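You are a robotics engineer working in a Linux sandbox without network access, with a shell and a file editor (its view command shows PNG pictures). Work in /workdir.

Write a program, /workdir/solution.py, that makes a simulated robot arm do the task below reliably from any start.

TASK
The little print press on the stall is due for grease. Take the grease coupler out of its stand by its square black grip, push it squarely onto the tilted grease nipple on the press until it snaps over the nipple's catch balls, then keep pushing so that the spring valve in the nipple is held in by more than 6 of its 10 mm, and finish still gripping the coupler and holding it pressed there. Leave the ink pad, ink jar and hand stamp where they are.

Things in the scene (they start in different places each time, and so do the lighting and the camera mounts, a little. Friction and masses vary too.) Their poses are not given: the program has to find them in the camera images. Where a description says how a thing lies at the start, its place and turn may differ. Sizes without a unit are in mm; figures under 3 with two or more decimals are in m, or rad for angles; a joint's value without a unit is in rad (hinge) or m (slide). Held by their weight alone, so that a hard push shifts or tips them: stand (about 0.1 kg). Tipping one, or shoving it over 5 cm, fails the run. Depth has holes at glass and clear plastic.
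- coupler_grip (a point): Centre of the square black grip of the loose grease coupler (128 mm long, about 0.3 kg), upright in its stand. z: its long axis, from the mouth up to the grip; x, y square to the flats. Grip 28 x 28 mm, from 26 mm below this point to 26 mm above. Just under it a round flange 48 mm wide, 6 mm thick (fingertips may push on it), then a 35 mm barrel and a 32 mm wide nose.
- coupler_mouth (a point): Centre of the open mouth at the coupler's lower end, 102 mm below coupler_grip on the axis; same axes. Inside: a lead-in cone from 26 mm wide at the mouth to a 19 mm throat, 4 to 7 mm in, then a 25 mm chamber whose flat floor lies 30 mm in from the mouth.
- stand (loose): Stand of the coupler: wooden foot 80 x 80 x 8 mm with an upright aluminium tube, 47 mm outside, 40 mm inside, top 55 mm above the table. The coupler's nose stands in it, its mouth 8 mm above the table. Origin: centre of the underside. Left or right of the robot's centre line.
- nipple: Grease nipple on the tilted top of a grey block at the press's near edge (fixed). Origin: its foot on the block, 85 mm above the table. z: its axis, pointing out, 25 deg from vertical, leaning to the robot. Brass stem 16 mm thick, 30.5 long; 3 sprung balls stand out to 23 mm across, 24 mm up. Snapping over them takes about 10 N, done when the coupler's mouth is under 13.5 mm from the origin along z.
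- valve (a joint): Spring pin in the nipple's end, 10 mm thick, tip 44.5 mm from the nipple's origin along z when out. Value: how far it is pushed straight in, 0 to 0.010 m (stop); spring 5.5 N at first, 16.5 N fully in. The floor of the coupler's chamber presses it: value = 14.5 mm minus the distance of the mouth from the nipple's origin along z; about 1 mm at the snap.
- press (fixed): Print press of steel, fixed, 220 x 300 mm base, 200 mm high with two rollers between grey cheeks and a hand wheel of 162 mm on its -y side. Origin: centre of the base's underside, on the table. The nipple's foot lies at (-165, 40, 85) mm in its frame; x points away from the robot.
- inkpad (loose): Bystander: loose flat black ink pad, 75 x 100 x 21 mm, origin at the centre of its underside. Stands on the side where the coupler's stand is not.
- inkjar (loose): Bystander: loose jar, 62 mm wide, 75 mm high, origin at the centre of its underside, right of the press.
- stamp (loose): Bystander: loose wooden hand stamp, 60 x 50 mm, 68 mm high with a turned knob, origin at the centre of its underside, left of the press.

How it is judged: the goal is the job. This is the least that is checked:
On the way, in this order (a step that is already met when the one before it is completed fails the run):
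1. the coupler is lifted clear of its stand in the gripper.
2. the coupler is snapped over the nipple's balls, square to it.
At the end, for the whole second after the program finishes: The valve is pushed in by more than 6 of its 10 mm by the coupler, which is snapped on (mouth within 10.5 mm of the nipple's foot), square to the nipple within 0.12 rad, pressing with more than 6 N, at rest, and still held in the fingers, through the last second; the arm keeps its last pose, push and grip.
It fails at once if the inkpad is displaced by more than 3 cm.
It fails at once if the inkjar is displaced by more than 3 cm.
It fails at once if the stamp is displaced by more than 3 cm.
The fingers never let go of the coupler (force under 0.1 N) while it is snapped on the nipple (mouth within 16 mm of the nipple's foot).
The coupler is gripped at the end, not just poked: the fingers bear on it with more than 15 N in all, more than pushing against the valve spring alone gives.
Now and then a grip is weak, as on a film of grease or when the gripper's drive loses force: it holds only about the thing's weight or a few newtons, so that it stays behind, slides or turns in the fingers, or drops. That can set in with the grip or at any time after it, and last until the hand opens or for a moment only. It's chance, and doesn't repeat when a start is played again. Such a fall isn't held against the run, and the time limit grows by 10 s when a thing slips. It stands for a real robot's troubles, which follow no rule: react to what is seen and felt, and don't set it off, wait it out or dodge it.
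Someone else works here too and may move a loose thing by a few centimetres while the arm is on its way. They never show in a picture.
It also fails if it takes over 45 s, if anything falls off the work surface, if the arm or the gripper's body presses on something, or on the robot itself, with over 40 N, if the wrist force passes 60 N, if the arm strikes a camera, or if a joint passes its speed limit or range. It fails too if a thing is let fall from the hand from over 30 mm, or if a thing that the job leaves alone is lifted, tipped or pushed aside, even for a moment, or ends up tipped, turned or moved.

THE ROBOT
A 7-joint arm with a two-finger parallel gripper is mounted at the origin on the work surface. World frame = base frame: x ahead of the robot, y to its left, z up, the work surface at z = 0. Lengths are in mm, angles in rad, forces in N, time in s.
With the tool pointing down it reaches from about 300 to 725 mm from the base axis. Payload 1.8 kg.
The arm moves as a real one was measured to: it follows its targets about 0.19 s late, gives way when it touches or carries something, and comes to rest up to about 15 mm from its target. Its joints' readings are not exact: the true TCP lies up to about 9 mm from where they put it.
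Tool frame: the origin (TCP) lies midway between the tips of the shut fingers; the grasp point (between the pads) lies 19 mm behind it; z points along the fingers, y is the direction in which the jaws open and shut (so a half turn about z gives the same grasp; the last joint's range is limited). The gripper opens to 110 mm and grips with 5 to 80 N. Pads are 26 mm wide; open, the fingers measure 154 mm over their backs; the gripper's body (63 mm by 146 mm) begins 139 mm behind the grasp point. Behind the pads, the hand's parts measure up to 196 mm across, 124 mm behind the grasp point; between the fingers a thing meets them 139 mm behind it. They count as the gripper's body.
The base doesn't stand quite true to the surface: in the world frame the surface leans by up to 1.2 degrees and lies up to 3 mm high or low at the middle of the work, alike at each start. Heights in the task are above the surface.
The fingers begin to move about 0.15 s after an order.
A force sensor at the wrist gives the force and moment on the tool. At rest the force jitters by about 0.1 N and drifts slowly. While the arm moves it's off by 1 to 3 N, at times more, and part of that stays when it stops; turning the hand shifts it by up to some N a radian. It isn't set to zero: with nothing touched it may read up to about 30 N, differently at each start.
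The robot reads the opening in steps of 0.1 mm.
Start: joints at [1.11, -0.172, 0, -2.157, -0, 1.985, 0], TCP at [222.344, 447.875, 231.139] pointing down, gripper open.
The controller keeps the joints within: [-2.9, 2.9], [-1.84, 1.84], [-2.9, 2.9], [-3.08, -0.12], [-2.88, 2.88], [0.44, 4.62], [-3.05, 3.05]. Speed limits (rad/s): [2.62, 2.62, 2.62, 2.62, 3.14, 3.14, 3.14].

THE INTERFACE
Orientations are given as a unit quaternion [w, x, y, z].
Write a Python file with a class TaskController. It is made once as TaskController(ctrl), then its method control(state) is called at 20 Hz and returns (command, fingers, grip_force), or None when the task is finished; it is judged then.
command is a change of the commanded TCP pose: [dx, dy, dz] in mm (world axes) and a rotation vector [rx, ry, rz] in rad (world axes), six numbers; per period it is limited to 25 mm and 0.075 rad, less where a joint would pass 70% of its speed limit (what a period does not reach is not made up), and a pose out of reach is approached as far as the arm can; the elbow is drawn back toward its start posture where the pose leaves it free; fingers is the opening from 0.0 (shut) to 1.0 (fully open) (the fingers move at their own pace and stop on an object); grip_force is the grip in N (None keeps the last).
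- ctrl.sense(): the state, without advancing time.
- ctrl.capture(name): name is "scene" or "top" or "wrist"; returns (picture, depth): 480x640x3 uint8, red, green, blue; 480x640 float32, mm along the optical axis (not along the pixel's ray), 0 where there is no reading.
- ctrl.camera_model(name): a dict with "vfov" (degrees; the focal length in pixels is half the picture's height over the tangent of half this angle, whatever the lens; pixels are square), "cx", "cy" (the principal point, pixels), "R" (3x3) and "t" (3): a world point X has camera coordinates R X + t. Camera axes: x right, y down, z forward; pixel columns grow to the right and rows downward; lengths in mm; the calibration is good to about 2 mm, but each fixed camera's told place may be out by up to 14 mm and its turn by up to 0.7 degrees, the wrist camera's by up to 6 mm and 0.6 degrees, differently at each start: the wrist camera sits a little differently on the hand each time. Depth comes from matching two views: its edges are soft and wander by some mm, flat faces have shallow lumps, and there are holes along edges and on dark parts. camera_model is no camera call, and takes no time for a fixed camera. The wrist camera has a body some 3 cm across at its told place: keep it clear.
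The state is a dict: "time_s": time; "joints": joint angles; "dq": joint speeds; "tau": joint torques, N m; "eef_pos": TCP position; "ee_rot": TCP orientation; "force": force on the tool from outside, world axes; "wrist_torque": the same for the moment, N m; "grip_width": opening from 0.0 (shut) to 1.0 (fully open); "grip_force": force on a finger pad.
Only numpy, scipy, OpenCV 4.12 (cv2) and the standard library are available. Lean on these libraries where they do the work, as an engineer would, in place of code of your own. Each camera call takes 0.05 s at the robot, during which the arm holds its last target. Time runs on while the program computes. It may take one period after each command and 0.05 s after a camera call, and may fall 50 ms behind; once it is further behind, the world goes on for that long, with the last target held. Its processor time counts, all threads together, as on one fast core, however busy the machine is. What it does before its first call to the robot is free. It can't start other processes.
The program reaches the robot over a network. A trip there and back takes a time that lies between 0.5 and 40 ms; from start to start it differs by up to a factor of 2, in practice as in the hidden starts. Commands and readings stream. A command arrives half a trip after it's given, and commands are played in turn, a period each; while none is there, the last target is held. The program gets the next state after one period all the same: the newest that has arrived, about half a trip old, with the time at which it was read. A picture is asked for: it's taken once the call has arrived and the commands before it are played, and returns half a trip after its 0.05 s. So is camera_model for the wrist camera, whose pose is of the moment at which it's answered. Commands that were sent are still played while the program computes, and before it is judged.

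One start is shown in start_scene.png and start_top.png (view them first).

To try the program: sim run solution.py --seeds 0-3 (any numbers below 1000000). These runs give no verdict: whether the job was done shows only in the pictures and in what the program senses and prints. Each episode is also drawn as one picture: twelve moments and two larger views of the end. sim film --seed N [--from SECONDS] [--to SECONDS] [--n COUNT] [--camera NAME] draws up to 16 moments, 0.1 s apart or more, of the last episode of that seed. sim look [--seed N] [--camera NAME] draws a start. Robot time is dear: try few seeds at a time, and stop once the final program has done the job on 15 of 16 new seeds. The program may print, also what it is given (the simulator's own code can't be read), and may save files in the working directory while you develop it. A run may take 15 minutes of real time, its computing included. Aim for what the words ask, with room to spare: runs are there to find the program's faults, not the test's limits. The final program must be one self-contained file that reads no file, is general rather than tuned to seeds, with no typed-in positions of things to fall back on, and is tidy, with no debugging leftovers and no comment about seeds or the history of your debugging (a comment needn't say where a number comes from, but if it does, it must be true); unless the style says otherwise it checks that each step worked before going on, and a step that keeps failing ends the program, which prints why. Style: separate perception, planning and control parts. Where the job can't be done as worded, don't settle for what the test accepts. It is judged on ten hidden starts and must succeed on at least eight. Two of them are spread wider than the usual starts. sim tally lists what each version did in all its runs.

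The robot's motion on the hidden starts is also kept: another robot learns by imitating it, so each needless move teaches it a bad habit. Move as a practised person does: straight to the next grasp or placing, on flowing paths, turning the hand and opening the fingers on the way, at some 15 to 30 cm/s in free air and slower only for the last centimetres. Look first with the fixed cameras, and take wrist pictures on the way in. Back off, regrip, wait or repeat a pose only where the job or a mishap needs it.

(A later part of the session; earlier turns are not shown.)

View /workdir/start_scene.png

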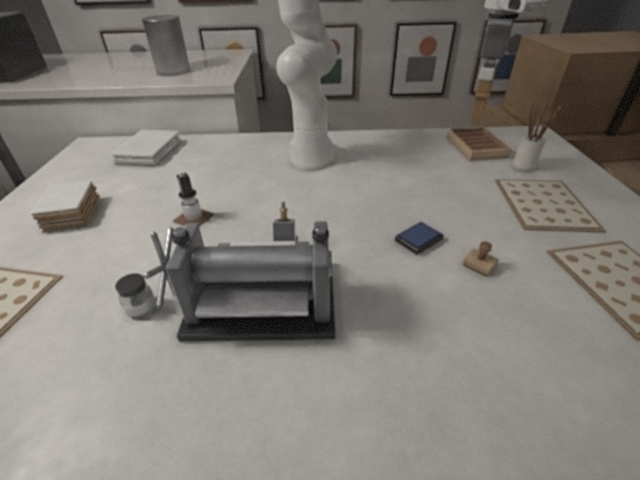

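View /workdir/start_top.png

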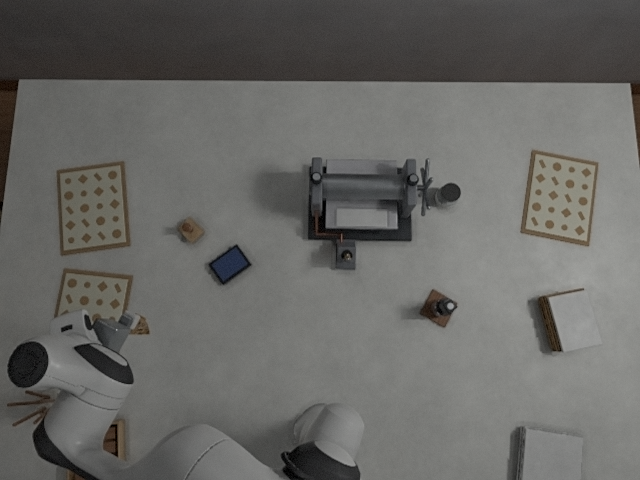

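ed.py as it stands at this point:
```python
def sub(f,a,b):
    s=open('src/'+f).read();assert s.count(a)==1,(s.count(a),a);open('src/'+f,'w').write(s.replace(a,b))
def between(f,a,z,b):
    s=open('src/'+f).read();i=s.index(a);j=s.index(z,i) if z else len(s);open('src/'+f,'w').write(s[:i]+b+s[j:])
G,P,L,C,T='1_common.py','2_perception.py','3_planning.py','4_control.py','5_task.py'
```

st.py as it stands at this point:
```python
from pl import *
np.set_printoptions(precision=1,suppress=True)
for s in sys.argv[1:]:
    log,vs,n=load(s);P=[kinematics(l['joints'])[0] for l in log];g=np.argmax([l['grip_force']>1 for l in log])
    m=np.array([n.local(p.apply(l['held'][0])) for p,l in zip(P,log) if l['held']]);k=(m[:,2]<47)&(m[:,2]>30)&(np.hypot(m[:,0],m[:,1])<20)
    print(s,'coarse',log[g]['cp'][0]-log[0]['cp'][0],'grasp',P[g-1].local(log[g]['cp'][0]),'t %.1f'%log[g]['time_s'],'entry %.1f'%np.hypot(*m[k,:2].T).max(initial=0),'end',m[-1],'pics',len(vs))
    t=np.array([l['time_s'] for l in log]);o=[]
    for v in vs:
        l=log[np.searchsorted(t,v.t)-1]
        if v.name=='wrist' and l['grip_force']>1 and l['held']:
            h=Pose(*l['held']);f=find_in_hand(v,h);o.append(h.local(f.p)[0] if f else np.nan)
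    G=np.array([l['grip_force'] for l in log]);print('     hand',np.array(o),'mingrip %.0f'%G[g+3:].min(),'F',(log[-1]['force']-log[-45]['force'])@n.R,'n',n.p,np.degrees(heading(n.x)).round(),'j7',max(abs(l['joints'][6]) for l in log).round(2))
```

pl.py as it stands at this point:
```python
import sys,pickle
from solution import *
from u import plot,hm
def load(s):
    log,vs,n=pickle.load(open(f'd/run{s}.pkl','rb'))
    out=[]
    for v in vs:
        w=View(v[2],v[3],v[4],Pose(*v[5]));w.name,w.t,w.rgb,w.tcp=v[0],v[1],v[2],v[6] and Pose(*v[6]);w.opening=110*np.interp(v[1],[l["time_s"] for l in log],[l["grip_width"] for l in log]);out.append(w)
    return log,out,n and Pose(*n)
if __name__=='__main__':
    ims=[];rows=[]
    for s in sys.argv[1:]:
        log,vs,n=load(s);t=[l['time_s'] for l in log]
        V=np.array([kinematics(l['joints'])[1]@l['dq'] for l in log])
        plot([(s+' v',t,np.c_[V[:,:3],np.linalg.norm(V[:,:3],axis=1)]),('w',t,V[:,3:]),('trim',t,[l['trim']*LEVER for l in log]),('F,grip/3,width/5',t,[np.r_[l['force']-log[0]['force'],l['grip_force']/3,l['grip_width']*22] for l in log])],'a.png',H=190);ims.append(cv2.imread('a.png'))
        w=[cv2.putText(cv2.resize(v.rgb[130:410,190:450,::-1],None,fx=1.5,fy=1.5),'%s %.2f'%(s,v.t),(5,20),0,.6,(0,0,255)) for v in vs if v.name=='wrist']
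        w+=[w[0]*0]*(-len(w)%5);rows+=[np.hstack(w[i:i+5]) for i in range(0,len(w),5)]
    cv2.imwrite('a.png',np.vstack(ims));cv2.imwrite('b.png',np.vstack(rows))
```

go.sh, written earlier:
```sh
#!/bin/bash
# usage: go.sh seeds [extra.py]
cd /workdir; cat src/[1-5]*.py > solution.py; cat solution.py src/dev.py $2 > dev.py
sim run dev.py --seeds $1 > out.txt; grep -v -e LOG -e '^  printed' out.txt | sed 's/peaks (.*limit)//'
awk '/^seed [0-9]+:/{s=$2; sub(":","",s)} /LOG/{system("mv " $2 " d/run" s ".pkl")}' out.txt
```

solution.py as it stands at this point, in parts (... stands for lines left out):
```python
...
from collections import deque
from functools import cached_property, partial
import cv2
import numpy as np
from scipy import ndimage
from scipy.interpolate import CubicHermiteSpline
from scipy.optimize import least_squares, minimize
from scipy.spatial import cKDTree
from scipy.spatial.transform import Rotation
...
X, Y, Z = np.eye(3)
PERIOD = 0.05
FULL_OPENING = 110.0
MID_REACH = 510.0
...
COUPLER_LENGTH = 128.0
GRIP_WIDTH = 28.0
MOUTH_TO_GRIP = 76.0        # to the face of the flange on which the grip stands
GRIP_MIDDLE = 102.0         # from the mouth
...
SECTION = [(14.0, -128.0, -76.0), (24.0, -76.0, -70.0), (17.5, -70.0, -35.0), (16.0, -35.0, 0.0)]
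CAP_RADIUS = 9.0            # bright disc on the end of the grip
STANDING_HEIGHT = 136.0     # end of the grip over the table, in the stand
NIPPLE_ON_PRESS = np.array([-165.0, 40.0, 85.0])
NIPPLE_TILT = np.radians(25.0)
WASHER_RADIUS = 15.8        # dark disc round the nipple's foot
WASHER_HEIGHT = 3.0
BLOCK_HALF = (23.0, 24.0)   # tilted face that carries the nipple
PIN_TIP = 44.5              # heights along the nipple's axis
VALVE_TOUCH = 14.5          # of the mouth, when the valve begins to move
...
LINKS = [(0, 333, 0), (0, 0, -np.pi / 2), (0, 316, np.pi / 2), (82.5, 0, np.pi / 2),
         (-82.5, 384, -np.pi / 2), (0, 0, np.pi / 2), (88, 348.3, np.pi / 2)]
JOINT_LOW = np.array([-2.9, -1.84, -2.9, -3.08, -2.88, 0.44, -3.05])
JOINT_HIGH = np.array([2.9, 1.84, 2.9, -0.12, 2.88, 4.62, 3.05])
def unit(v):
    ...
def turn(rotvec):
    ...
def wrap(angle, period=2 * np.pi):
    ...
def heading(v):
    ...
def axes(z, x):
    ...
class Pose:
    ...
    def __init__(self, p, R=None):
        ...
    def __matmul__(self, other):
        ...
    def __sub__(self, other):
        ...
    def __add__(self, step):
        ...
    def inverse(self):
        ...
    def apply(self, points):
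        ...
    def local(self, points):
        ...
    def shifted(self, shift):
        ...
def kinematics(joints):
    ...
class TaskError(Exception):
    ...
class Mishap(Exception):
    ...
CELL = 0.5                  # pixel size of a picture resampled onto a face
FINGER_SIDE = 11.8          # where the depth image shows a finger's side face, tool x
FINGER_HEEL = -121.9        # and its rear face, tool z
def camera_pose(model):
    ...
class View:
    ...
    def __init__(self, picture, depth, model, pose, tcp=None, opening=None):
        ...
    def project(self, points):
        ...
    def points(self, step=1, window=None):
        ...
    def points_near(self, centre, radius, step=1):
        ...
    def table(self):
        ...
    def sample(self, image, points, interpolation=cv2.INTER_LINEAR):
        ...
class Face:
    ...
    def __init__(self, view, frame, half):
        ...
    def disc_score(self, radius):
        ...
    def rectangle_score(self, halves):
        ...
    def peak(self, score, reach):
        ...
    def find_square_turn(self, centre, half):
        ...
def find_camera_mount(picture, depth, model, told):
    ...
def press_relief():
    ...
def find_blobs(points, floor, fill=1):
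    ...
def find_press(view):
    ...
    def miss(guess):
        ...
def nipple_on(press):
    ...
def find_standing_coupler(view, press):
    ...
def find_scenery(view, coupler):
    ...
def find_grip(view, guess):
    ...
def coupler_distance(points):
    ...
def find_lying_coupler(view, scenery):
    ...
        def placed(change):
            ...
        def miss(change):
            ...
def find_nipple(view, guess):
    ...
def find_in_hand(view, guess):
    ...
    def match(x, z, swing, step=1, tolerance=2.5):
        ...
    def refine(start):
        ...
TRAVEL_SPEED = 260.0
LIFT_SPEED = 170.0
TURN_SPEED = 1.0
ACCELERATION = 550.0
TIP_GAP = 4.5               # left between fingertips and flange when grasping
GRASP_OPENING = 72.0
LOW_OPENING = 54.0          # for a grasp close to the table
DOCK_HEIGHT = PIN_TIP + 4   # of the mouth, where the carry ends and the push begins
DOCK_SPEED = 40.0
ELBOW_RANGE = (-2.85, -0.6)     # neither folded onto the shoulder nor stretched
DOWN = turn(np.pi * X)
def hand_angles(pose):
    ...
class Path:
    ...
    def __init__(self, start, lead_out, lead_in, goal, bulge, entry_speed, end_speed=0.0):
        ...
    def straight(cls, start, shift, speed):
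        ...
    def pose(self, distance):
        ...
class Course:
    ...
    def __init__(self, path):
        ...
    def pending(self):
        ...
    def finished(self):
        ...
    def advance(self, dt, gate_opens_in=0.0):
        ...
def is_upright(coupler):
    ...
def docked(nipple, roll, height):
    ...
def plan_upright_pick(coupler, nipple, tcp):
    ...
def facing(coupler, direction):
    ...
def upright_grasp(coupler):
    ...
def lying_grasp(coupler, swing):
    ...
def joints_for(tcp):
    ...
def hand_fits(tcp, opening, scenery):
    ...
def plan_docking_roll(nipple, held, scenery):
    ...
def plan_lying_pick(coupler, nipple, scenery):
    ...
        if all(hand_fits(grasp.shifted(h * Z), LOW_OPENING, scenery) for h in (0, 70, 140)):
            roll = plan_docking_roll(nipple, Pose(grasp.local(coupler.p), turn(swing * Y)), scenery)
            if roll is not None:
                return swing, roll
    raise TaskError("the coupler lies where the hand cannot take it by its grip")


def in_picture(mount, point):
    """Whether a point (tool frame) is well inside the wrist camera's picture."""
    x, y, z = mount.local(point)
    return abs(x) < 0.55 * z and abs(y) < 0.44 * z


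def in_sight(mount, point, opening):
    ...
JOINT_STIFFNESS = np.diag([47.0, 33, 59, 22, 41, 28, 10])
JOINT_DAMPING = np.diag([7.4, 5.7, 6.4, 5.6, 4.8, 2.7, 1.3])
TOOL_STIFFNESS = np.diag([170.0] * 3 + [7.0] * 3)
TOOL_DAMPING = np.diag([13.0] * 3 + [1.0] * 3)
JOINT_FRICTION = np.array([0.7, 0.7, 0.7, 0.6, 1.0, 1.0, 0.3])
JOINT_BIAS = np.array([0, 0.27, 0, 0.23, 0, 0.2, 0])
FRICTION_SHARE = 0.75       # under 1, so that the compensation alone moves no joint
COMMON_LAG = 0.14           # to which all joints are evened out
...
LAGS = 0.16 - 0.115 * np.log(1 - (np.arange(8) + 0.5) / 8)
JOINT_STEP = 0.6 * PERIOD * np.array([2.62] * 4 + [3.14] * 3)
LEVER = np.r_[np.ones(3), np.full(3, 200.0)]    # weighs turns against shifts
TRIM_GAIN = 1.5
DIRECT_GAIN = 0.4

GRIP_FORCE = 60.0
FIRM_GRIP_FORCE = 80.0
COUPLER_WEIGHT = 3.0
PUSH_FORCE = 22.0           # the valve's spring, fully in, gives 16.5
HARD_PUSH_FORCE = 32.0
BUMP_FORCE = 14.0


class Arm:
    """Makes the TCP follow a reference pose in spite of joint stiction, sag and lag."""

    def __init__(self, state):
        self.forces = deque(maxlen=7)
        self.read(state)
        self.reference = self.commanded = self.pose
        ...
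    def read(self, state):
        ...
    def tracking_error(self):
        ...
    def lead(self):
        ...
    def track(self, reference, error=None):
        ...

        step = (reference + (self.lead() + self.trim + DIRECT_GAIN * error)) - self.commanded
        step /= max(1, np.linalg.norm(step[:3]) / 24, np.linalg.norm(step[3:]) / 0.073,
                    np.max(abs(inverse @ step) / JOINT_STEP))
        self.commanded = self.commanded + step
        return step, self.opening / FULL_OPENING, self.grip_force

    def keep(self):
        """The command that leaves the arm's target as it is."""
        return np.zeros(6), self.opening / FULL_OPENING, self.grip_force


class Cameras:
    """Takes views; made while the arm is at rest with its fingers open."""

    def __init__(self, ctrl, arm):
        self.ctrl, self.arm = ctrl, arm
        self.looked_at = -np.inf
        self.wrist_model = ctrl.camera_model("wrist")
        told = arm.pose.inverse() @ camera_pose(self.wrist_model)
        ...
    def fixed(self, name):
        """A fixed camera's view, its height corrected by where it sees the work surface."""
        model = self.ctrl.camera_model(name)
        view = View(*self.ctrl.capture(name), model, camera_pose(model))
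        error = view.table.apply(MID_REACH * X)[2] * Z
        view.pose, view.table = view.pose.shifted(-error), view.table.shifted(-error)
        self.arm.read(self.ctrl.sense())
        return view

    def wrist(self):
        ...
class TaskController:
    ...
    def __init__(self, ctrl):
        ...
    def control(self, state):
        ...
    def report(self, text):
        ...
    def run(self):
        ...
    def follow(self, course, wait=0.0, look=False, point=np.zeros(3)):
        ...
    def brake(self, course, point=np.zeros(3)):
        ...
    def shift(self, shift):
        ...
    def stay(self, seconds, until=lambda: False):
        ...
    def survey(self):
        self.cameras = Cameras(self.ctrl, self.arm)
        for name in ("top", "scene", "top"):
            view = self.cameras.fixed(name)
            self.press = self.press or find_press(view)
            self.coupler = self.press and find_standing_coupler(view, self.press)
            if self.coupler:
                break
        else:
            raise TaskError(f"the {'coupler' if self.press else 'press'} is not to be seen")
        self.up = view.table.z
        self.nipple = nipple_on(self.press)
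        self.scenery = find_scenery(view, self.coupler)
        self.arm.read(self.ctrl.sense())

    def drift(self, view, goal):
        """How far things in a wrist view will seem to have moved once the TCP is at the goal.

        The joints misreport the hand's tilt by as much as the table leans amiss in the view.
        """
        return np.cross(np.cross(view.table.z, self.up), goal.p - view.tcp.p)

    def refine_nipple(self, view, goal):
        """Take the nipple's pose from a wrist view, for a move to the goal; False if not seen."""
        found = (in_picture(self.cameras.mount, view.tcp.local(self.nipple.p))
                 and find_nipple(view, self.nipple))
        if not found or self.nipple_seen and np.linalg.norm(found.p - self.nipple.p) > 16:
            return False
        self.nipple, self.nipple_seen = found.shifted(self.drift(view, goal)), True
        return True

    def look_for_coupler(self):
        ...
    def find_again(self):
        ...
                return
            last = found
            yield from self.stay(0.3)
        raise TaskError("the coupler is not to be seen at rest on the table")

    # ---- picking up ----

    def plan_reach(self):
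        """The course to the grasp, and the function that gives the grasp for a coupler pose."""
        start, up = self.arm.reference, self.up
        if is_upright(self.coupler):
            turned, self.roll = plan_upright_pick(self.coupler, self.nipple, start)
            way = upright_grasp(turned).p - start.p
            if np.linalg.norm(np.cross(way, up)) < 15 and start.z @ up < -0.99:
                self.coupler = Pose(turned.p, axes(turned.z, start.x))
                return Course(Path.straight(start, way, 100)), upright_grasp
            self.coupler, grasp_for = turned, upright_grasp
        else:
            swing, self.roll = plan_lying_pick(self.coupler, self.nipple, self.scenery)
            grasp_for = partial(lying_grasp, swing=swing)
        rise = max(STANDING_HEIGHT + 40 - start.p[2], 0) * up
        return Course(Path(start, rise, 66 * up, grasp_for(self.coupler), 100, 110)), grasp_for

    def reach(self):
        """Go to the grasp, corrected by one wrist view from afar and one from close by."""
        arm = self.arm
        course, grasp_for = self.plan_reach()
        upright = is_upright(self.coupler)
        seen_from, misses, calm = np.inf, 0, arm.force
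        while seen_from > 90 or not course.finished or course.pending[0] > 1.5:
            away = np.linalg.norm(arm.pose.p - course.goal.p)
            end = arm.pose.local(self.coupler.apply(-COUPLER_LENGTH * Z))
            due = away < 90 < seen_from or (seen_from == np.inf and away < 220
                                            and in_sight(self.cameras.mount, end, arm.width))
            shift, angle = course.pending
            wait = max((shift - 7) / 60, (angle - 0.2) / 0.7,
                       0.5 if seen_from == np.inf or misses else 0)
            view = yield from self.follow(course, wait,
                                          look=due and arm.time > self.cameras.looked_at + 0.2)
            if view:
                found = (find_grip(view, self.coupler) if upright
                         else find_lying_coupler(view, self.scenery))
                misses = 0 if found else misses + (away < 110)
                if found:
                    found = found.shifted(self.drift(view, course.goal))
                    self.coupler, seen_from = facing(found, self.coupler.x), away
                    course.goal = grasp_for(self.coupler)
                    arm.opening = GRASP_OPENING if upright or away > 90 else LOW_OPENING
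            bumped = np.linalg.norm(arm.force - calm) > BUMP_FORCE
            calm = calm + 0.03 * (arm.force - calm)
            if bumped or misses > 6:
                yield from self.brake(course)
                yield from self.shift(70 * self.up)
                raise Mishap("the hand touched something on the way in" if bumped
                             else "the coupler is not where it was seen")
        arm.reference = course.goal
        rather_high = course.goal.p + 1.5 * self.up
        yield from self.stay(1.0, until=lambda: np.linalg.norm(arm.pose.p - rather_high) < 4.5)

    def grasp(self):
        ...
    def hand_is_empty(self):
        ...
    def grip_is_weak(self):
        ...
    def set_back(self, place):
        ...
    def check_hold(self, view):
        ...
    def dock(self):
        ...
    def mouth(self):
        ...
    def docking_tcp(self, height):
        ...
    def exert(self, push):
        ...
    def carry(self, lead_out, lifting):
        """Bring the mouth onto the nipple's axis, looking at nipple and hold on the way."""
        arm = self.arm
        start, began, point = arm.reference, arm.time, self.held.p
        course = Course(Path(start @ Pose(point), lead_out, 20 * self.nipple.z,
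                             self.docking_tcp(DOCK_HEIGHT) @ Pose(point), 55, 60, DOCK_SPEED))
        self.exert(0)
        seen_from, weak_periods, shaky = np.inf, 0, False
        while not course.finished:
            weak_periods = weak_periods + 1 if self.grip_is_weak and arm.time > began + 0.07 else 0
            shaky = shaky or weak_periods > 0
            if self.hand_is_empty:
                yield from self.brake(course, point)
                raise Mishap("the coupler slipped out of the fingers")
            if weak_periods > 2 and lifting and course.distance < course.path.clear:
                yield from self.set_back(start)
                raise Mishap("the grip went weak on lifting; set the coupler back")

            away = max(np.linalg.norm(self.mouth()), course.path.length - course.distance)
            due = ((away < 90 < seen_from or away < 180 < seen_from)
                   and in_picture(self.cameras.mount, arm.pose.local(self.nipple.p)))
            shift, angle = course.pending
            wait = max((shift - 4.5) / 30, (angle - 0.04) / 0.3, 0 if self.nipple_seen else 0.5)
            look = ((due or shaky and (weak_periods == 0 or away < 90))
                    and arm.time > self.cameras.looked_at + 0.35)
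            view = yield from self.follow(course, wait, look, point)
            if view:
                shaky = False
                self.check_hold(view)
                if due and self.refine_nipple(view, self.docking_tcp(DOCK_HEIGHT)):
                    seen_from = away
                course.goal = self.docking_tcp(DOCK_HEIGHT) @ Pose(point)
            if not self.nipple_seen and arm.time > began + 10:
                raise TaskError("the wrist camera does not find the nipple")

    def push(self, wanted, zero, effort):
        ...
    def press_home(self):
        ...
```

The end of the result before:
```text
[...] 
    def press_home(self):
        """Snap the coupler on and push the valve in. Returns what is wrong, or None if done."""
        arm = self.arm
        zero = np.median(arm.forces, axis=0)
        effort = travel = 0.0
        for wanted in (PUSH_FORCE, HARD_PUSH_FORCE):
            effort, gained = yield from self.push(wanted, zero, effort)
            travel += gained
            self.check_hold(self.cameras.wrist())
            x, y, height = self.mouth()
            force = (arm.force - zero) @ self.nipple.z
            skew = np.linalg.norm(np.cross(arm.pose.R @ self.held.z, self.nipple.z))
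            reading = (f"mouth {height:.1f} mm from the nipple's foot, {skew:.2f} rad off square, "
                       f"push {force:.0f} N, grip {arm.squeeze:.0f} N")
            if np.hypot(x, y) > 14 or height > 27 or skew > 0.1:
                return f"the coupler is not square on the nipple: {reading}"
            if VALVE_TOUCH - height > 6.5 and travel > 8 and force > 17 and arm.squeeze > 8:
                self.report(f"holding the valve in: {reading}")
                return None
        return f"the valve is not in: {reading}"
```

```bash
cd /workdir; python3 - <<'E'
from ed import *
between(T,"    def drift(","    def refine_nipple","")
open('src/'+P,'a').write('''def apparent_drift(view, up, goal):
    """How far things in a wrist view will seem to have moved once the TCP is at the goal.

    The joints misreport the hand's tilt by as much as the view's table leans from up.
    """
    return np.cross(np.cross(view.table.z, up), goal.p - view.tcp.p)


''')
sub(T,"self.nipple, self.nipple_seen = found.shifted(self.drift(view, goal)), True","self.nipple = found.shifted(apparent_drift(view, self.up, goal))\n        self.nipple_seen = True")
sub(T,"self.drift(view, course.goal)","apparent_drift(view, self.up, course.goal)")
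between(T,"    def plan_reach","    def reach(","")
sub(T,"        course, grasp_for = self.plan_reach()\n","""        path, grasp_for, self.coupler, self.roll = plan_pick(
            arm.reference, self.coupler, self.nipple, self.up, self.scenery)
        course = Course(path)
""")
sub(L,"def in_picture",'''def plan_pick(start, coupler, nipple, up, scenery):
    """The path to the grasp, the function that gives the grasp for a pose of the coupler,
    the coupler's pose as the hand is to meet it, and the docking roll."""
    if is_upright(coupler):
        coupler, roll = plan_upright_pick(coupler, nipple, start)
        grasp_for = upright_grasp
        way = grasp_for(coupler).p - start.p
        if np.linalg.norm(np.cross(way, up)) < 15 and start.z @ up < -0.99:
            unturned = Pose(coupler.p, axes(coupler.z, start.x))
            return Path.straight(start, way, 100), grasp_for, unturned, roll
    else:
        swing, roll = plan_lying_pick(coupler, nipple, scenery)
        grasp_for = partial(lying_grasp, swing=swing)
    rise = max(STANDING_HEIGHT + 40 - start.p[2], 0) * up
    path = Path(start, rise, 66 * up, grasp_for(coupler), bulge=100, entry_speed=110)
    return path, grasp_for, coupler, roll


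def plan_carry(start, lead_out, held, nipple, roll):
    """Path of the held coupler's mouth, with the tool's axes, to just above the valve's pin."""
    goal = docked(nipple, roll, DOCK_HEIGHT) @ held.inverse()
    return Path(start @ Pose(held.p), lead_out, 20 * nipple.z, goal @ Pose(held.p),
                bulge=55, entry_speed=60, end_speed=DOCK_SPEED)


def in_picture''')
between(T,"        course = Course(Path(start @ Pose(point)","        self.exert(0)","        course = Course(plan_carry(start, lead_out, self.held, self.nipple, self.roll))\n")
sub(C,"BUMP_FORCE = 14.0\n","BUMP_FORCE = 14.0\nGRIP_LOOKS = (220.0, 105.0)     # distances at which the far and the near wrist view are taken\nNIPPLE_LOOKS = (180.0, 90.0)\n")
sub(T,"        while seen_from > 90 or","        far, near = GRIP_LOOKS\n        while seen_from > near or")
sub(T,"away < 90 < seen_from or (seen_from == np.inf and away < 220\n","away < near < seen_from or (seen_from == np.inf and away < far\n  ")
sub(T,"(away < 110)","(away < near)");sub(T,"or away > 90 else","or away > near else")
sub(T,"        seen_from, weak_periods,","        far, near = NIPPLE_LOOKS\n        seen_from, weak_periods,")
sub(T,"away < 90 < seen_from or away < 180 < seen_from","away < near < seen_from or away < far < seen_from");sub(T,"or away < 90))","or away < near))")
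sub(T,"        self.arm.read(self.ctrl.sense())\n\n    def refine","        self.arm.read(self.ctrl.sense())\n\n    def refine")
between(C,"    def keep(self)","\nclass Cameras","")
E
cat > src/f_late.py <<'E'
_fg=find_grip;_n=[0]
def find_grip(v,g):
    f=_fg(v,g)
    if f and not _n[0]: _n[0]=1; print('INJECT first sighting off by 40 mm'); return f.shifted(40*facing(f,g.x).y)
    return f
E
./go.sh 58-59 src/f_late.py; python3 st.py 58 59; cat > t10.py <<'E'
from pl import *
for s in (58,59):
    log=load(s)[0];g=np.argmax([l['grip_force']>1 for l in log]);c=Pose(*log[g]['cp']);p=np.array([c.local(kinematics(l['joints'])[0].p) for l in log[:g]])
    k=abs(p[:,1])>18;print('tip clearance while off-centre',(-p[k,2]-128).min(),'max dF',max(np.linalg.norm(l['force']-log[0]['force']) for l in log[:g]))
E
python3 t10.py; awk 'length>100' solution.py; python3 - <<'E'
import re,ast
s=open('/workdir/solution.py').read()
for n in set(re.findall(r'def (\w+)',s)+re.findall(r'^([A-Z_]+) =',s,re.M)):
    if len(re.findall(r'\b'+n+r'\b',s))<2: print('unused',n)
E
sed -n '/^# Perception/,/^class TaskController/p' solution.py
```

```text
seed 58: ran (10.74 s, 0.07 s of it while the program computed)
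  : {'wrist_N': 22.28, 'joint_speed': 0.35}
    INJECT first sighting off by 40 mm
    9.4 s: holding the valve in: mouth 5.0 mm from the nipple's foot, 0.01 rad off square, push 24 N, grip 60 N
seed 59: ran (10.35 s, 0.07 s of it while the program computed)
  : {'wrist_N': 24.52, 'joint_speed': 0.32}
    INJECT first sighting off by 40 mm
    9.0 s: holding the valve in: mouth 6.0 mm from the nipple's foot, 0.01 rad off square, push 26 N, grip 60 N
seed 58 drawn, picture: /workdir/pics/film_56_58.png
seed 59 drawn, picture: /workdir/pics/film_56_59.png
2 run
58 coarse [3.4 1.9 3. ] grasp [-0.5 -2.1 80.5] t 4.0 entry 2.9 end [-0.5  1.8  5. ] pics 7
     hand [ 0.1 -0.9 -0.6 -0.7] mingrip 60 F [-5.   1.3 24.2] n [561.8  94.9  90.8] -10.0 j7 2.28
59 coarse [9.6 9.8 2.1] grasp [-0.1 -0.8 80.3] t 3.8 entry 2.5 end [-1.4  1.3  6. ] pics 6
     hand [-1.5 -1.2 -1.3] mingrip 60 F [-5.9  0.8 26. ] n [490.  186.7  91.2] -4.0 j7 2.39
tip clearance while off-centre 8.9760598598983 max dF 3.983336692444668
tip clearance while off-centre 17.912477454117038 max dF 3.345001362619089
unused __add__
unused __sub__
unused __matmul__
# Perception
# ======================================================================================

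CELL = 0.5                  # pixel size of a picture resampled onto a face
FINGER_SIDE = 11.8          # where the depth image shows a finger's side face, tool x
FINGER_HEEL = -121.9        # and its rear face, tool z


def camera_pose(model):
    return Pose(model["t"], np.asarray(model["R"])).inverse()


class View:
    """A picture with depth and its camera's pose; for the wrist, also the hand's at that moment."""

    def __init__(self, picture, depth, model, pose, tcp=None, opening=None):
        self.tcp, self.opening = tcp, opening
        self.grey = cv2.cvtColor(picture, cv2.COLOR_RGB2GRAY).astype(np.float32)
        self.depth = depth
        self.pose = pose
        self.focal = depth.shape[0] / 2 / np.tan(np.radians(model["vfov"]) / 2)
        self.centre = np.array([model["cx"], model["cy"]])

    def project(self, points):
        local = self.pose.local(points)
        return local[..., :2] / local[..., 2:] * self.focal + self.centre

    def points(self, step=1, window=None):
        """World points of the pixels that have depth, less the fingers in a wrist view."""
        u0, v0, u1, v1 = window or (0, 0, None, None)
        depth = self.depth[v0:v1:step, u0:u1:step]
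        v, u = np.nonzero(depth)
        rays = (np.c_[u0 + u * step, v0 + v * step] - self.centre) / self.focal
        points = self.pose.apply(np.c_[rays, np.ones(len(u))] * depth[v, u, None])
        if self.tcp is None:
            return points
        x, y, z = self.tcp.local(points).T
        return points[(abs(x) > 22) | (abs(y) < self.opening / 2 - 5) | (z > 5)]

    def points_near(self, centre, radius, step=1):
        half = 1.3 * radius * self.focal / max(self.pose.local(centre)[2], radius)
        pixel = self.project(centre)
        window = np.clip(np.r_[pixel - half, pixel + half], 0, max(self.depth.shape))
        points = self.points(step, tuple(window.astype(int)))
        return points[np.linalg.norm(points - centre, axis=1) < radius]

    @cached_property
    def table(self):
        """Frame on the work surface under the robot's base, z along its normal."""
        points = self.points(8)
        points = points[(abs(points[:, 2]) < 50) & (points[:, 0] > 0)
                        & (np.hypot(points[:, 0], points[:, 1]) < 950)]
        if len(points) < 100:
            raise TaskError("the work surface is not in view")
        terms = np.c_[points[:, :2], np.ones(len(points))]
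        keep = np.ones(len(points), bool)
        for _ in range(6):
            plane = np.linalg.lstsq(terms[keep], points[keep, 2], rcond=None)[0]
            miss = abs(terms @ plane - points[:, 2])
            keep = miss < 2.5 * np.median(miss)
        return Pose(plane[2] * Z, axes(np.r_[-plane[:2], 1], X))

    def sample(self, image, points, interpolation=cv2.INTER_LINEAR):
        return cv2.remap(image, self.project(points).astype(np.float32), None, interpolation,
                         borderMode=cv2.BORDER_REPLICATE)


class Face:
    """Brightness edges of a view on the xy plane of a frame, but for those of nearer things."""

    def __init__(self, view, frame, half):
        self.half = half
        ticks = np.arange(-half, half + CELL / 2, CELL)
        x, y = np.meshgrid(ticks, ticks)
        points = frame.apply(np.dstack([x, y, np.zeros_like(x)]))
        shade = cv2.GaussianBlur(np.log(view.sample(view.grey, points) + 25), (0, 0), 1.0)
        gy, gx = np.gradient(shade)
        depth = view.sample(view.depth, points, cv2.INTER_NEAREST)
        hidden = (depth > 0) & (depth < view.pose.local(points)[..., 2] - 12)
        clear = ~ndimage.maximum_filter(hidden, 7)
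        weight = clear / (np.hypot(gx, gy) + 0.06)
        self.gx, self.gy = gx * weight, gy * weight

    def disc_score(self, radius):
        """For each centre, from -1 for a dark disc to 1 for a bright one."""
        n = int((radius + 2) / CELL)
        y, x = np.mgrid[-n:n + 1, -n:n + 1] * CELL
        r = np.hypot(x, y) + 1e-9
        ring = np.exp(-((r - radius) / 0.7) ** 2)
        ring /= -ring.sum() * r
        return cv2.filter2D(self.gx, -1, ring * x) + cv2.filter2D(self.gy, -1, ring * y)

    def rectangle_score(self, halves):
        """For each centre, from 0 to 1, how well an unturned rectangle's sides lie on edges."""
        score = np.zeros_like(self.gx)
        for gradient, half, across in zip((self.gx, self.gy), halves, (1, 0)):
            edge = abs(ndimage.uniform_filter1d(gradient, int(1.6 * half / CELL), 1 - across))
            edge = ndimage.gaussian_filter1d(edge, 1.5, across)
            for sign in (-1, 1):
                score += np.roll(edge, sign * round(half / CELL), across) / 4
        return score

    def peak(self, score, reach):
        """Place and value of the best score within reach of the origin."""
        cut = int((self.half - reach) / CELL)
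        _, best, _, place = cv2.minMaxLoc(score[cut:-cut, cut:-cut])
        return (np.array(place) + cut) * CELL - self.half, best

    def find_square_turn(self, centre, half):
        """The angle at which a square's sides lie best on straight edges."""
        angles = np.radians(np.arange(0.5, 90))
        along = np.linspace(-0.8, 0.8, 24)[None, None, :] * half
        out = half + np.arange(-2, 1.6, 0.5)[None, :, None]
        score = np.zeros(len(angles))
        for side in range(4):
            angle = angles[:, None, None] + side * np.pi / 2
            c, s = np.cos(angle), np.sin(angle)
            at = (np.array([centre[1] + out * s + along * c,
                            centre[0] + out * c - along * s]) + self.half) / CELL
            edge = (c * ndimage.map_coordinates(self.gx, at, order=1)
                    + s * ndimage.map_coordinates(self.gy, at, order=1))
            score += (edge.mean(axis=2) ** 2).max(axis=1)
        return angles[score.argmax()]


def find_camera_mount(picture, depth, model, told):
    """The wrist camera's pose in the tool frame, corrected by where it sees the open fingers."""
    x, y, z = View(picture, depth, model, told).points(2).T
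    blade = abs(z + 80) < 30
    side = np.percentile(x[blade], 75)
    pad = blade & (x < side - 6) & (x > side - 18)
    middle = (np.median(y[pad & (y > 0)]) + np.median(y[pad & (y < 0)])) / 2
    heel = (abs(abs(y - middle) - FULL_OPENING / 2 - 6) < 3) & (x < side - 5) & (z < -110)
    error = np.array([side - FINGER_SIDE, middle, np.median(z[heel]) - FINGER_HEEL])
    if not np.linalg.norm(error) < 15:
        raise TaskError("the wrist camera does not see the fingers where they should be")
    return told.shifted(-error)


def press_relief():
    """Blurred height map of the press in its own frame: 2 mm cells, origin in the middle."""
    x, y = np.mgrid[-300:301:2, -300:301:2]
    relief = np.zeros(x.shape)
    relief[(abs(x) < 110) & (abs(y) < 150)] = 20
    relief[(abs(x) < 97) & (abs(y) < 105)] = 88
    relief[(abs(x + 160) < 25) & (abs(y - 40) < 25)] = 88
    roller = (abs(x - 10) < 34) & (abs(y) < 115)
    relief[roller] = 120 + np.sqrt(35 ** 2 - (x[roller] - 10) ** 2)
    relief[(abs(x - 10) < 66) & (abs(abs(y) - 125) < 13)] = 170
    return ndimage.gaussian_filter(relief, 3.0)


def find_blobs(points, floor, fill=1):
    """Groups of the points (table frame) that stand higher than floor, the robot left out.

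    Only cells of the ground plan that hold at least `fill` points count.
    """
    high = points[(points[:, 2] > floor) & (points[:, 2] < 215) & (points[:, 0] > 150)
                  & (np.hypot(points[:, 0], points[:, 1]) < 1050)]
    if not len(high):
        return []
    cells = ((high[:, :2] - high[:, :2].min(axis=0)) / 9).astype(int)
    grid = np.zeros(cells.max(axis=0) + 1, int)
    np.add.at(grid, tuple(cells.T), 1)
    labels = ndimage.label(grid >= fill, np.ones((3, 3)))[0][tuple(cells.T)]
    return [high[labels == k] for k in np.flatnonzero(np.bincount(labels) >= 15) if k]


def find_press(view):
    """Pose of the press, by fitting its relief to a view from above."""
    table = view.table
    points = table.local(view.points(2))
    blob = max(find_blobs(points, 125), key=lambda b: np.sum(b[:, 2] < 175), default=[])
    if len(blob) < 150:
        return None
    centre = blob[:, :2].mean(axis=0)
    across = np.linalg.eigh(np.cov(blob[:, :2].T))[1][:, 0]
    points = points[(np.linalg.norm(points[:, :2] - centre, axis=1) < 230) & (points[:, 2] < 215)]
    relief = press_relief()

    def miss(guess):
        local = Pose([guess[0], guess[1], 0], turn(guess[2] * Z)).local(points)
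        return ndimage.map_coordinates(relief, local[:, :2].T / 2 + 150, order=1) - local[:, 2]

    fit = least_squares(miss, [*centre, wrap(heading(across), np.pi)], loss="soft_l1", f_scale=15,
                        x_scale=[1, 1, 0.01], ftol=1e-4, max_nfev=25)
    if np.mean(abs(fit.fun) < 25) < 0.7:
        return None
    return table @ Pose([*fit.x[:2], 0], turn(fit.x[2] * Z))


def nipple_on(press):
    return press @ Pose(NIPPLE_ON_PRESS, turn(-NIPPLE_TILT * Y))


def find_standing_coupler(view, press):
    """Rough pose, flats unknown, of the slim thing of the right height that is off the press."""
    table, found = view.table, []
    for blob in find_blobs(table.local(view.points()), 100):
        height = np.percentile(blob[:, 2], 95)
        middle = np.median(blob[blob[:, 2] > height - 20, :2], axis=0)
        spread = np.percentile(np.linalg.norm(blob[:, :2] - middle, axis=1), 80)
        end = table.apply(np.r_[middle, STANDING_HEIGHT])
        x, y, _ = press.local(end)
        on_press = (abs(x) < 125 and abs(y) < 215) or np.hypot(x + 165, y - 40) < 50
        if (abs(height - STANDING_HEIGHT) < 22 and spread < 30 and not on_press
                and np.linalg.norm(middle) < 750):
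            found.append((len(blob), Pose(end - COUPLER_LENGTH * table.z, axes(-table.z, X))))
    return max(found, key=lambda item: item[0])[1] if found else None


def find_scenery(view, coupler):
    """Points of all that stands on the table, but for the coupler above its stand."""
    table = view.table
    points = table.apply(np.vstack(find_blobs(table.local(view.points(2)), 27)))
    x, y, z = coupler.local(points).T
    return points[(np.hypot(x, y) > 45) | (z > -50)]


def find_grip(view, guess):
    """Pose of the standing coupler in a wrist view, near the guessed pose."""
    table = view.table
    points = table.local(view.points_near(guess.apply(-COUPLER_LENGTH * Z), 85))
    points = points[abs(points[:, 2] - STANDING_HEIGHT) < 12]
    if len(points) < 150:
        return None
    middle = np.median(points, axis=0)
    core = points[np.linalg.norm(points - middle, axis=1) < 10]
    if len(core) < 50:
        return None
    end = table @ Pose([*middle[:2], np.median(core[:, 2])])
    face = Face(view, end, 32)
    centre, score = face.peak(face.disc_score(CAP_RADIUS), 8)
    if score < 0.35:
        return None
    angle = face.find_square_turn(centre, GRIP_WIDTH / 2)
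    return end @ Pose([*centre, -COUPLER_LENGTH], turn(angle * Z) @ turn(np.pi * X))


def coupler_distance(points):
    """Signed distance from the coupler's outside, for points in its frame."""
    x, y, z = points.T
    across = [np.maximum(abs(x), abs(y))] + [np.hypot(x, y)] * 3
    return np.min([np.maximum(r - radius, np.maximum(back - z, z - front))
                   for r, (radius, back, front) in zip(across, SECTION)], axis=0)


def find_lying_coupler(view, scenery):
    """Pose of the coupler lying on the table: a new, long, low thing with one dark end."""
    table = view.table
    step, fill = (1, 2) if view.tcp is None else (2, 8)
    points = table.local(view.points(step))
    points = points[(points[:, 2] > 24) & (points[:, 2] < 58)]
    old = cKDTree(scenery[:, :2]).query(points[:, :2], distance_upper_bound=7)[0] < 7
    for blob in sorted(find_blobs(points[~old], 24, fill), key=len, reverse=True):
        blob = blob[::len(blob) // 400 + 1]
        middle = blob.mean(axis=0)
        axis = np.r_[np.linalg.eigh(np.cov(blob[:, :2].T))[1][:, 1], 0]
        along, across = (blob - middle) @ axis, (blob - middle) @ np.cross(Z, axis)
        if not (80 < np.ptp(along) < 170 and np.std(across) < 15):
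            continue
        grey = view.sample(view.grey, table.apply(blob)[None])[0]
        if np.median(grey[along > 15]) < np.median(grey[along < -15]):
            axis = -axis
        centre = Pose([*middle[:2], 23], axes(axis, Z))

        def placed(change):
            return centre @ Pose(change[:3], turn(change[3:])) @ Pose(72 * Z)

        def miss(change):
            return np.r_[coupler_distance(placed(change).local(blob)), change[0], 10 * change[4]]

        fit = min((least_squares(miss, [0, 0, shift, 0, 0, roll], loss="soft_l1", max_nfev=15,
                                 x_scale=[1, 1, 1, 0.02, 0.02, 0.1], ftol=1e-3)
                   for shift, roll in ((-5, -0.4), (5, 0.4))), key=lambda f: f.cost)
        if np.mean(abs(fit.fun) < 4) > 0.75 and np.percentile(blob[:, 2], 95) < 52:
            return table @ placed(fit.x)
    return None


def find_nipple(view, guess):
    """Pose of the nipple in a wrist view: depth gives its block's face, the washer its place."""
    frame = Pose(guess.p, axes(view.table.z, guess.x) @ turn(-NIPPLE_TILT * Y))
    points = frame.local(view.points_near(guess.p, 72))
    points = points[(abs(points[:, 2]) < 25) & (np.hypot(points[:, 0], points[:, 1]) < 64)]
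    counts, edges = np.histogram(points[:, 2], np.arange(-25, 26))
    level = edges[ndimage.gaussian_filter1d(counts.astype(float), 1.5).argmax()] + 0.5
    points = points[abs(points[:, 2] - level) < 3]
    if len(points) < 300:
        return None
    frame = frame @ Pose(np.median(points, axis=0))

    face = Face(view, frame @ Pose(WASHER_HEIGHT * Z), 44)
< truncated lines 314-426 >
... 0, 1)
        pace /= pace @ steps
        first = hand_angles(start)
        whole = hand_angles(goal) - first
        self.knots = np.c_[points, first + np.outer(np.r_[0, np.cumsum(pace * steps)], whole)]

        cruise = min(TRAVEL_SPEED, TURN_SPEED / (pace.max() * np.linalg.norm(whole) + 1e-9))
        self.speeds = np.full(len(points), cruise)
        self.speeds[:14] = LIFT_SPEED
        self.speeds[-30:] = entry_speed
        self.speeds[-1] = end_speed
        for k in range(len(steps) - 1, -1, -1):
            self.speeds[k] = min(self.speeds[k],
                                 np.sqrt(self.speeds[k + 1] ** 2 + ACCELERATION * steps[k]))

    @classmethod
    def straight(cls, start, shift, speed):
        return cls(start, shift / 3, -shift / 3, start.shifted(shift), 0, speed)

    def pose(self, distance):
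        *place, tilt_x, tilt_y, yaw = (np.interp(distance, self.marks, k) for k in self.knots.T)
        return Pose(place, turn([tilt_x, tilt_y, 0]) @ turn(yaw * Z) @ DOWN)


class Course:
    """Runs along a path in time, and bends it smoothly toward a goal that is corrected."""

    def __init__(self, path):
        self.path = path
        self.goal = path.goal
        self.distance = 0.0
        self.speed = 0.0
        self.bend = np.zeros(6)
        self.bend_rate = np.zeros(6)

    @property
    def pending(self):
        """Shift and turn of the correction that are still to be made."""
        rest = (self.goal - self.path.goal) - self.bend
        return np.linalg.norm(rest[:3]), np.linalg.norm(rest[3:])

    @property
    def finished(self):
        return self.distance >= self.path.length

    def advance(self, dt, gate_opens_in=0.0):
        """The pose dt later, slowing so as not to reach the gate before it opens."""
        path = self.path
        wanted = max(np.interp(self.distance + self.speed * dt, path.marks, path.speeds), 12.0)
        if gate_opens_in > 0:
            wanted = min(wanted, max(path.gate - self.distance, 0) / gate_opens_in)
        self.speed = np.clip(wanted, self.speed - 2 * ACCELERATION * dt,
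                             self.speed + ACCELERATION * dt)
        self.distance = min(self.distance + self.speed * dt, path.length)

        rate = 5.0 * ((self.goal - path.goal) - self.bend)
        rate[:3] /= max(1, np.linalg.norm(rate[:3]) / 120)
        rate[3:] /= max(1, np.linalg.norm(rate[3:]) / 0.9)
        self.bend_rate += 0.5 * (rate - self.bend_rate)
        self.bend += self.bend_rate * dt
        return path.pose(self.distance) + self.bend


def is_upright(coupler):
    return coupler.z[2] < -0.8


def docked(nipple, roll, height):
    """The coupler's pose on the nipple's axis with its mouth at that height."""
    return nipple @ Pose(height * Z, turn(roll * Z) @ DOWN)


def plan_upright_pick(coupler, nipple, tcp):
    """An upright coupler's pose turned as the hand should meet it, and the docking roll.

    It is docked with the jaws in the plane of the nipple's tilt, where its weight cannot
    swing it in the fingers, and with the wrist camera ahead on the way there. The grasp
    heads halfway to that. Both give way where the last joint would come near its end.
    """
    side = 1 if nipple.local(coupler.p)[1] < 0 else -1
    for roll in side * np.radians(np.arange(90, 0, -15)):
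        joints = joints_for(upright_grasp(docked(nipple, roll, DOCK_HEIGHT)))
        if joints is not None and abs(joints[6]) < JOINT_HIGH[6] - 0.35:
            break
    room = JOINT_HIGH[6] - np.pi / 4 - 0.35
    yaw = np.clip((hand_angles(tcp)[2] + heading(nipple.x) + roll) / 2,
                  heading(coupler.p) - room, heading(coupler.p) + room)
    return Pose(coupler.p, axes(coupler.z, turn(yaw * Z) @ X)), roll


def facing(coupler, direction):
    """The coupler's pose, quarter-turned so that its x axis is nearest the direction."""
    quarters = np.round(heading(direction @ coupler.R) / (np.pi / 2))
    return Pose(coupler.p, coupler.R @ turn(quarters * np.pi / 2 * Z))


def upright_grasp(coupler):
    """TCP pose in line with the coupler, fingertips at the flange."""
    return coupler @ Pose(-(MOUTH_TO_GRIP + TIP_GAP) * Z)


def lying_grasp(coupler, swing):
    """TCP pose that comes from above and behind the grip, at the swing angle to its axis,
    and as square to the flats as the table allows."""
    level = Pose(coupler.p, axes(coupler.z, Z))
    roll = np.clip(heading(facing(coupler, Z).x @ level.R), -0.3, 0.3)
    rolled = Pose(level.p, level.R @ turn(roll * Z))
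    depth = 7.0 if coupler.z[2] < 0 else 2.0
    return rolled @ Pose([-depth, 0, -MOUTH_TO_GRIP - 5 - 13 * np.sin(swing)], turn(-swing * Y))


def joints_for(tcp):
    """Joint angles, elbow up, that put the TCP there; None if it is out of reach."""
    bearing = heading(tcp.p - LINKS[-1][1] * tcp.z)
    joints = np.array([bearing, 0, 0, -2.2, 0, 2.2, bearing - hand_angles(tcp)[2]])
    moving = [0, 1, 3, 4, 5, 6]
    for _ in range(15):
        pose, jacobian = kinematics(joints)
        step = np.linalg.lstsq(jacobian[:, moving], tcp - pose, rcond=None)[0]
        joints[moving] += step / max(1, abs(step).max() / 0.4)
        if abs(step).max() < 0.01:
            return joints
    return None


def hand_fits(tcp, opening, scenery):
    """Whether the arm reaches the pose, with fingers, body and camera clear of the scenery."""
    x, y, z = tcp.local(scenery).T
    fingers = (z < 3) & (abs(x) < 18) & (abs(y) < np.minimum(opening / 2 + 5 - 0.3 * z, 100))
    body = (z < -125) & (x > -55) & (x < np.where(z < -190, 110, 55)) & (abs(y) < 110)
    joints = joints_for(tcp) if np.sum(fingers | body) < 6 else None
    return (joints is not None and ELBOW_RANGE[0] < joints[3] < ELBOW_RANGE[1]
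            and np.all((joints > JOINT_LOW + 0.08) & (joints < JOINT_HIGH - 0.08)))


def plan_docking_roll(nipple, held, scenery):
    """The roll about the nipple's axis that leaves the hand most upright, of those that fit."""
    rolls = np.radians(np.arange(-180, 180, 20))
    poses = {roll: [docked(nipple, roll, h) @ held.inverse() for h in (0, 100)] for roll in rolls}
    for roll in sorted(rolls, key=lambda r: poses[r][0].z[2]):
        if all(hand_fits(tcp, GRIP_WIDTH, scenery) for tcp in poses[roll]):
            return roll
    return None


def plan_lying_pick(coupler, nipple, scenery):
    """Swing angle of the grasp and docking roll for a coupler that lies on the table."""
    for swing in np.radians([45, 55, 65, 75, 88]):
        grasp = lying_grasp(coupler, swing)
        if all(hand_fits(grasp.shifted(h * Z), LOW_OPENING, scenery) for h in (0, 70, 140)):
            roll = plan_docking_roll(nipple, Pose(grasp.local(coupler.p), turn(swing * Y)), scenery)
            if roll is not None:
                return swing, roll
    raise TaskError("the coupler lies where the hand cannot take it by its grip")


def plan_pick(start, coupler, nipple, up, scenery):
    """The path to the grasp, the function that gives the grasp for a pose of the coupler,
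    the coupler's pose as the hand is to meet it, and the docking roll."""
    if is_upright(coupler):
        coupler, roll = plan_upright_pick(coupler, nipple, start)
        grasp_for = upright_grasp
        way = grasp_for(coupler).p - start.p
        if np.linalg.norm(np.cross(way, up)) < 15 and start.z @ up < -0.99:
            unturned = Pose(coupler.p, axes(coupler.z, start.x))
            return Path.straight(start, way, 100), grasp_for, unturned, roll
    else:
        swing, roll = plan_lying_pick(coupler, nipple, scenery)
        grasp_for = partial(lying_grasp, swing=swing)
    rise = max(STANDING_HEIGHT + 40 - start.p[2], 0) * up
    path = Path(start, rise, 66 * up, grasp_for(coupler), bulge=100, entry_speed=110)
    return path, grasp_for, coupler, roll


def plan_carry(start, lead_out, held, nipple, roll):
    """Path of the held coupler's mouth, with the tool's axes, to just above the valve's pin."""
    goal = docked(nipple, roll, DOCK_HEIGHT) @ held.inverse()
    return Path(start @ Pose(held.p), lead_out, 20 * nipple.z, goal @ Pose(held.p),
                bulge=55, entry_speed=60, end_speed=DOCK_SPEED)


def in_picture(mount, point):
    """Whether a point (tool frame) is well inside the wrist camera's picture."""
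    x, y, z = mount.local(point)
    return abs(x) < 0.55 * z and abs(y) < 0.44 * z


def in_sight(mount, point, opening):
    """Whether a point (tool frame) is in the wrist picture and not behind a finger."""
    if not in_picture(mount, point):
        return False
    ray = np.linspace(mount.p, point, 60)
    return not np.any((abs(ray[:, 0]) < 24) & (abs(ray[:, 1]) > opening / 2 - 14) & (ray[:, 2] < 0))


# ======================================================================================
# Control
# ======================================================================================

# The arm as springs, dampers and friction, fitted to recorded moves (SI units).
JOINT_STIFFNESS = np.diag([47.0, 33, 59, 22, 41, 28, 10])
JOINT_DAMPING = np.diag([7.4, 5.7, 6.4, 5.6, 4.8, 2.7, 1.3])
TOOL_STIFFNESS = np.diag([170.0] * 3 + [7.0] * 3)
TOOL_DAMPING = np.diag([13.0] * 3 + [1.0] * 3)
JOINT_FRICTION = np.array([0.7, 0.7, 0.7, 0.6, 1.0, 1.0, 0.3])
JOINT_BIAS = np.array([0, 0.27, 0, 0.23, 0, 0.2, 0])
FRICTION_SHARE = 0.75       # under 1, so that the compensation alone moves no joint
COMMON_LAG = 0.14           # to which all joints are evened out
# The arm is about where the mean of its references of these ages puts it.
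LAGS = 0.16 - 0.115 * np.log(1 - (np.arange(8) + 0.5) / 8)
JOINT_STEP = 0.6 * PERIOD * np.array([2.62] * 4 + [3.14] * 3)
LEVER = np.r_[np.ones(3), np.full(3, 200.0)]    # weighs turns against shifts
TRIM_GAIN = 1.5
DIRECT_GAIN = 0.4

GRIP_FORCE = 60.0
FIRM_GRIP_FORCE = 80.0
COUPLER_WEIGHT = 3.0
PUSH_FORCE = 22.0           # the valve's spring, fully in, gives 16.5
HARD_PUSH_FORCE = 32.0
BUMP_FORCE = 14.0
GRIP_LOOKS = (220.0, 105.0)     # distances at which the far and the near wrist view are taken
NIPPLE_LOOKS = (180.0, 90.0)


class Arm:
    """Makes the TCP follow a reference pose in spite of joint stiction, sag and lag."""

    def __init__(self, state):
        self.forces = deque(maxlen=7)
        self.read(state)
        self.reference = self.commanded = self.pose
        self.history = deque([(self.time - 1, self.pose)], maxlen=20)
        self.trim = np.zeros(6)
        self.direction = np.zeros(7)
        self.joint_rates = np.zeros(7)
        self.effort = np.zeros(6)       # force and moment (N m) that the tool is to exert
        self.opening = FULL_OPENING
        self.grip_force = GRIP_FORCE

    def read(self, state):
        self.state = state
        self.time = state["time_s"]
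        self.pose, self.jacobian = kinematics(state["joints"])
        self.velocity = self.jacobian @ state["dq"] * LEVER
        self.speed = np.linalg.norm(self.velocity)
        self.force = np.asarray(state["force"])
        self.forces.append(self.force)
        self.width = state["grip_width"] * FULL_OPENING
        self.squeeze = state["grip_force"]

    def tracking_error(self):
        """Where the arm should be by now, from where it is; mere lateness is left out."""
        times = [time for time, _ in self.history]
        picks = np.maximum(np.searchsorted(times, self.time - LAGS) - 1, 0)
        error = np.mean([self.history[k][1] - self.pose for k in picks], axis=0) * LEVER
        error -= self.velocity * (self.velocity @ error) / (self.speed ** 2 + 60.0 ** 2)
        return error / LEVER

    def lead(self):
        """How far the target must lead the reference for the springs to give the torque needed."""
        jacobian = self.jacobian * np.array([1e-3] * 3 + [1] * 3)[:, None]
        stiffness = JOINT_STIFFNESS + jacobian.T @ TOOL_STIFFNESS @ jacobian
        damping = JOINT_DAMPING + jacobian.T @ TOOL_DAMPING @ jacobian
        torque = (FRICTION_SHARE * JOINT_FRICTION * self.direction - JOINT_BIAS
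                  + (damping - COMMON_LAG * stiffness) @ self.joint_rates + self.effort @ jacobian)
        return self.jacobian @ np.linalg.solve(stiffness, torque)

    def track(self, reference, error=None):
        """The command for this period. error, if given, is trimmed out in place of the
        tracking error."""
        if error is None:
            error = self.tracking_error()
        error = np.clip(error * LEVER, -8, 8) / LEVER
        nudge = TRIM_GAIN * PERIOD * error / (1 + (self.speed / 120) ** 2)
        self.trim = np.clip((self.trim + nudge) * LEVER, -30, 30) / LEVER
        inverse = np.linalg.pinv(self.jacobian)
        elbow_drift = (np.eye(7) - inverse @ self.jacobian) @ self.state["dq"] * PERIOD
        motion = inverse @ (reference - self.reference) + elbow_drift
        reversal = np.clip(250 * motion + 15 * inverse @ error, -0.4, 0.4)
        self.direction = np.clip(self.direction + reversal, -1, 1)
        self.joint_rates = (self.joint_rates + motion / PERIOD) / 2
        self.reference = reference
        self.history.append((self.time, reference))

        step = (reference + (self.lead() + self.trim + DIRECT_GAIN * error)) - self.commanded
        step /= max(1, np.linalg.norm(step[:3]) / 24, np.linalg.norm(step[3:]) / 0.073,
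                    np.max(abs(inverse @ step) / JOINT_STEP))
        self.commanded = self.commanded + step
        return step, self.opening / FULL_OPENING, self.grip_force


class Cameras:
    """Takes views; made while the arm is at rest with its fingers open."""

    def __init__(self, ctrl, arm):
        self.ctrl, self.arm = ctrl, arm
        self.looked_at = -np.inf
        self.wrist_model = ctrl.camera_model("wrist")
        told = arm.pose.inverse() @ camera_pose(self.wrist_model)
        self.mount = find_camera_mount(*ctrl.capture("wrist"), self.wrist_model, told)

    def fixed(self, name):
        """A fixed camera's view, its height corrected by where it sees the work surface."""
        model = self.ctrl.camera_model(name)
        view = View(*self.ctrl.capture(name), model, camera_pose(model))
        error = view.table.apply(MID_REACH * X)[2] * Z
        view.pose, view.table = view.pose.shifted(-error), view.table.shifted(-error)
        self.arm.read(self.ctrl.sense())
        return view

    def wrist(self):
        """A wrist view, placed by the joints' motion at the moment it was taken."""
        before = self.ctrl.sense()
        picture, depth = self.ctrl.capture("wrist")
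        after = self.ctrl.sense()
        self.arm.read(after)
        times = [before["time_s"], max(after["time_s"], before["time_s"] + PERIOD)]
        joints = CubicHermiteSpline(times, [before["joints"], after["joints"]],
                                    [before["dq"], after["dq"]])(times[1] - PERIOD)
        tcp = kinematics(joints)[0]
        self.looked_at = self.arm.time
        return View(picture, depth, self.wrist_model, tcp @ self.mount, tcp, self.arm.width)


class TaskController:
```

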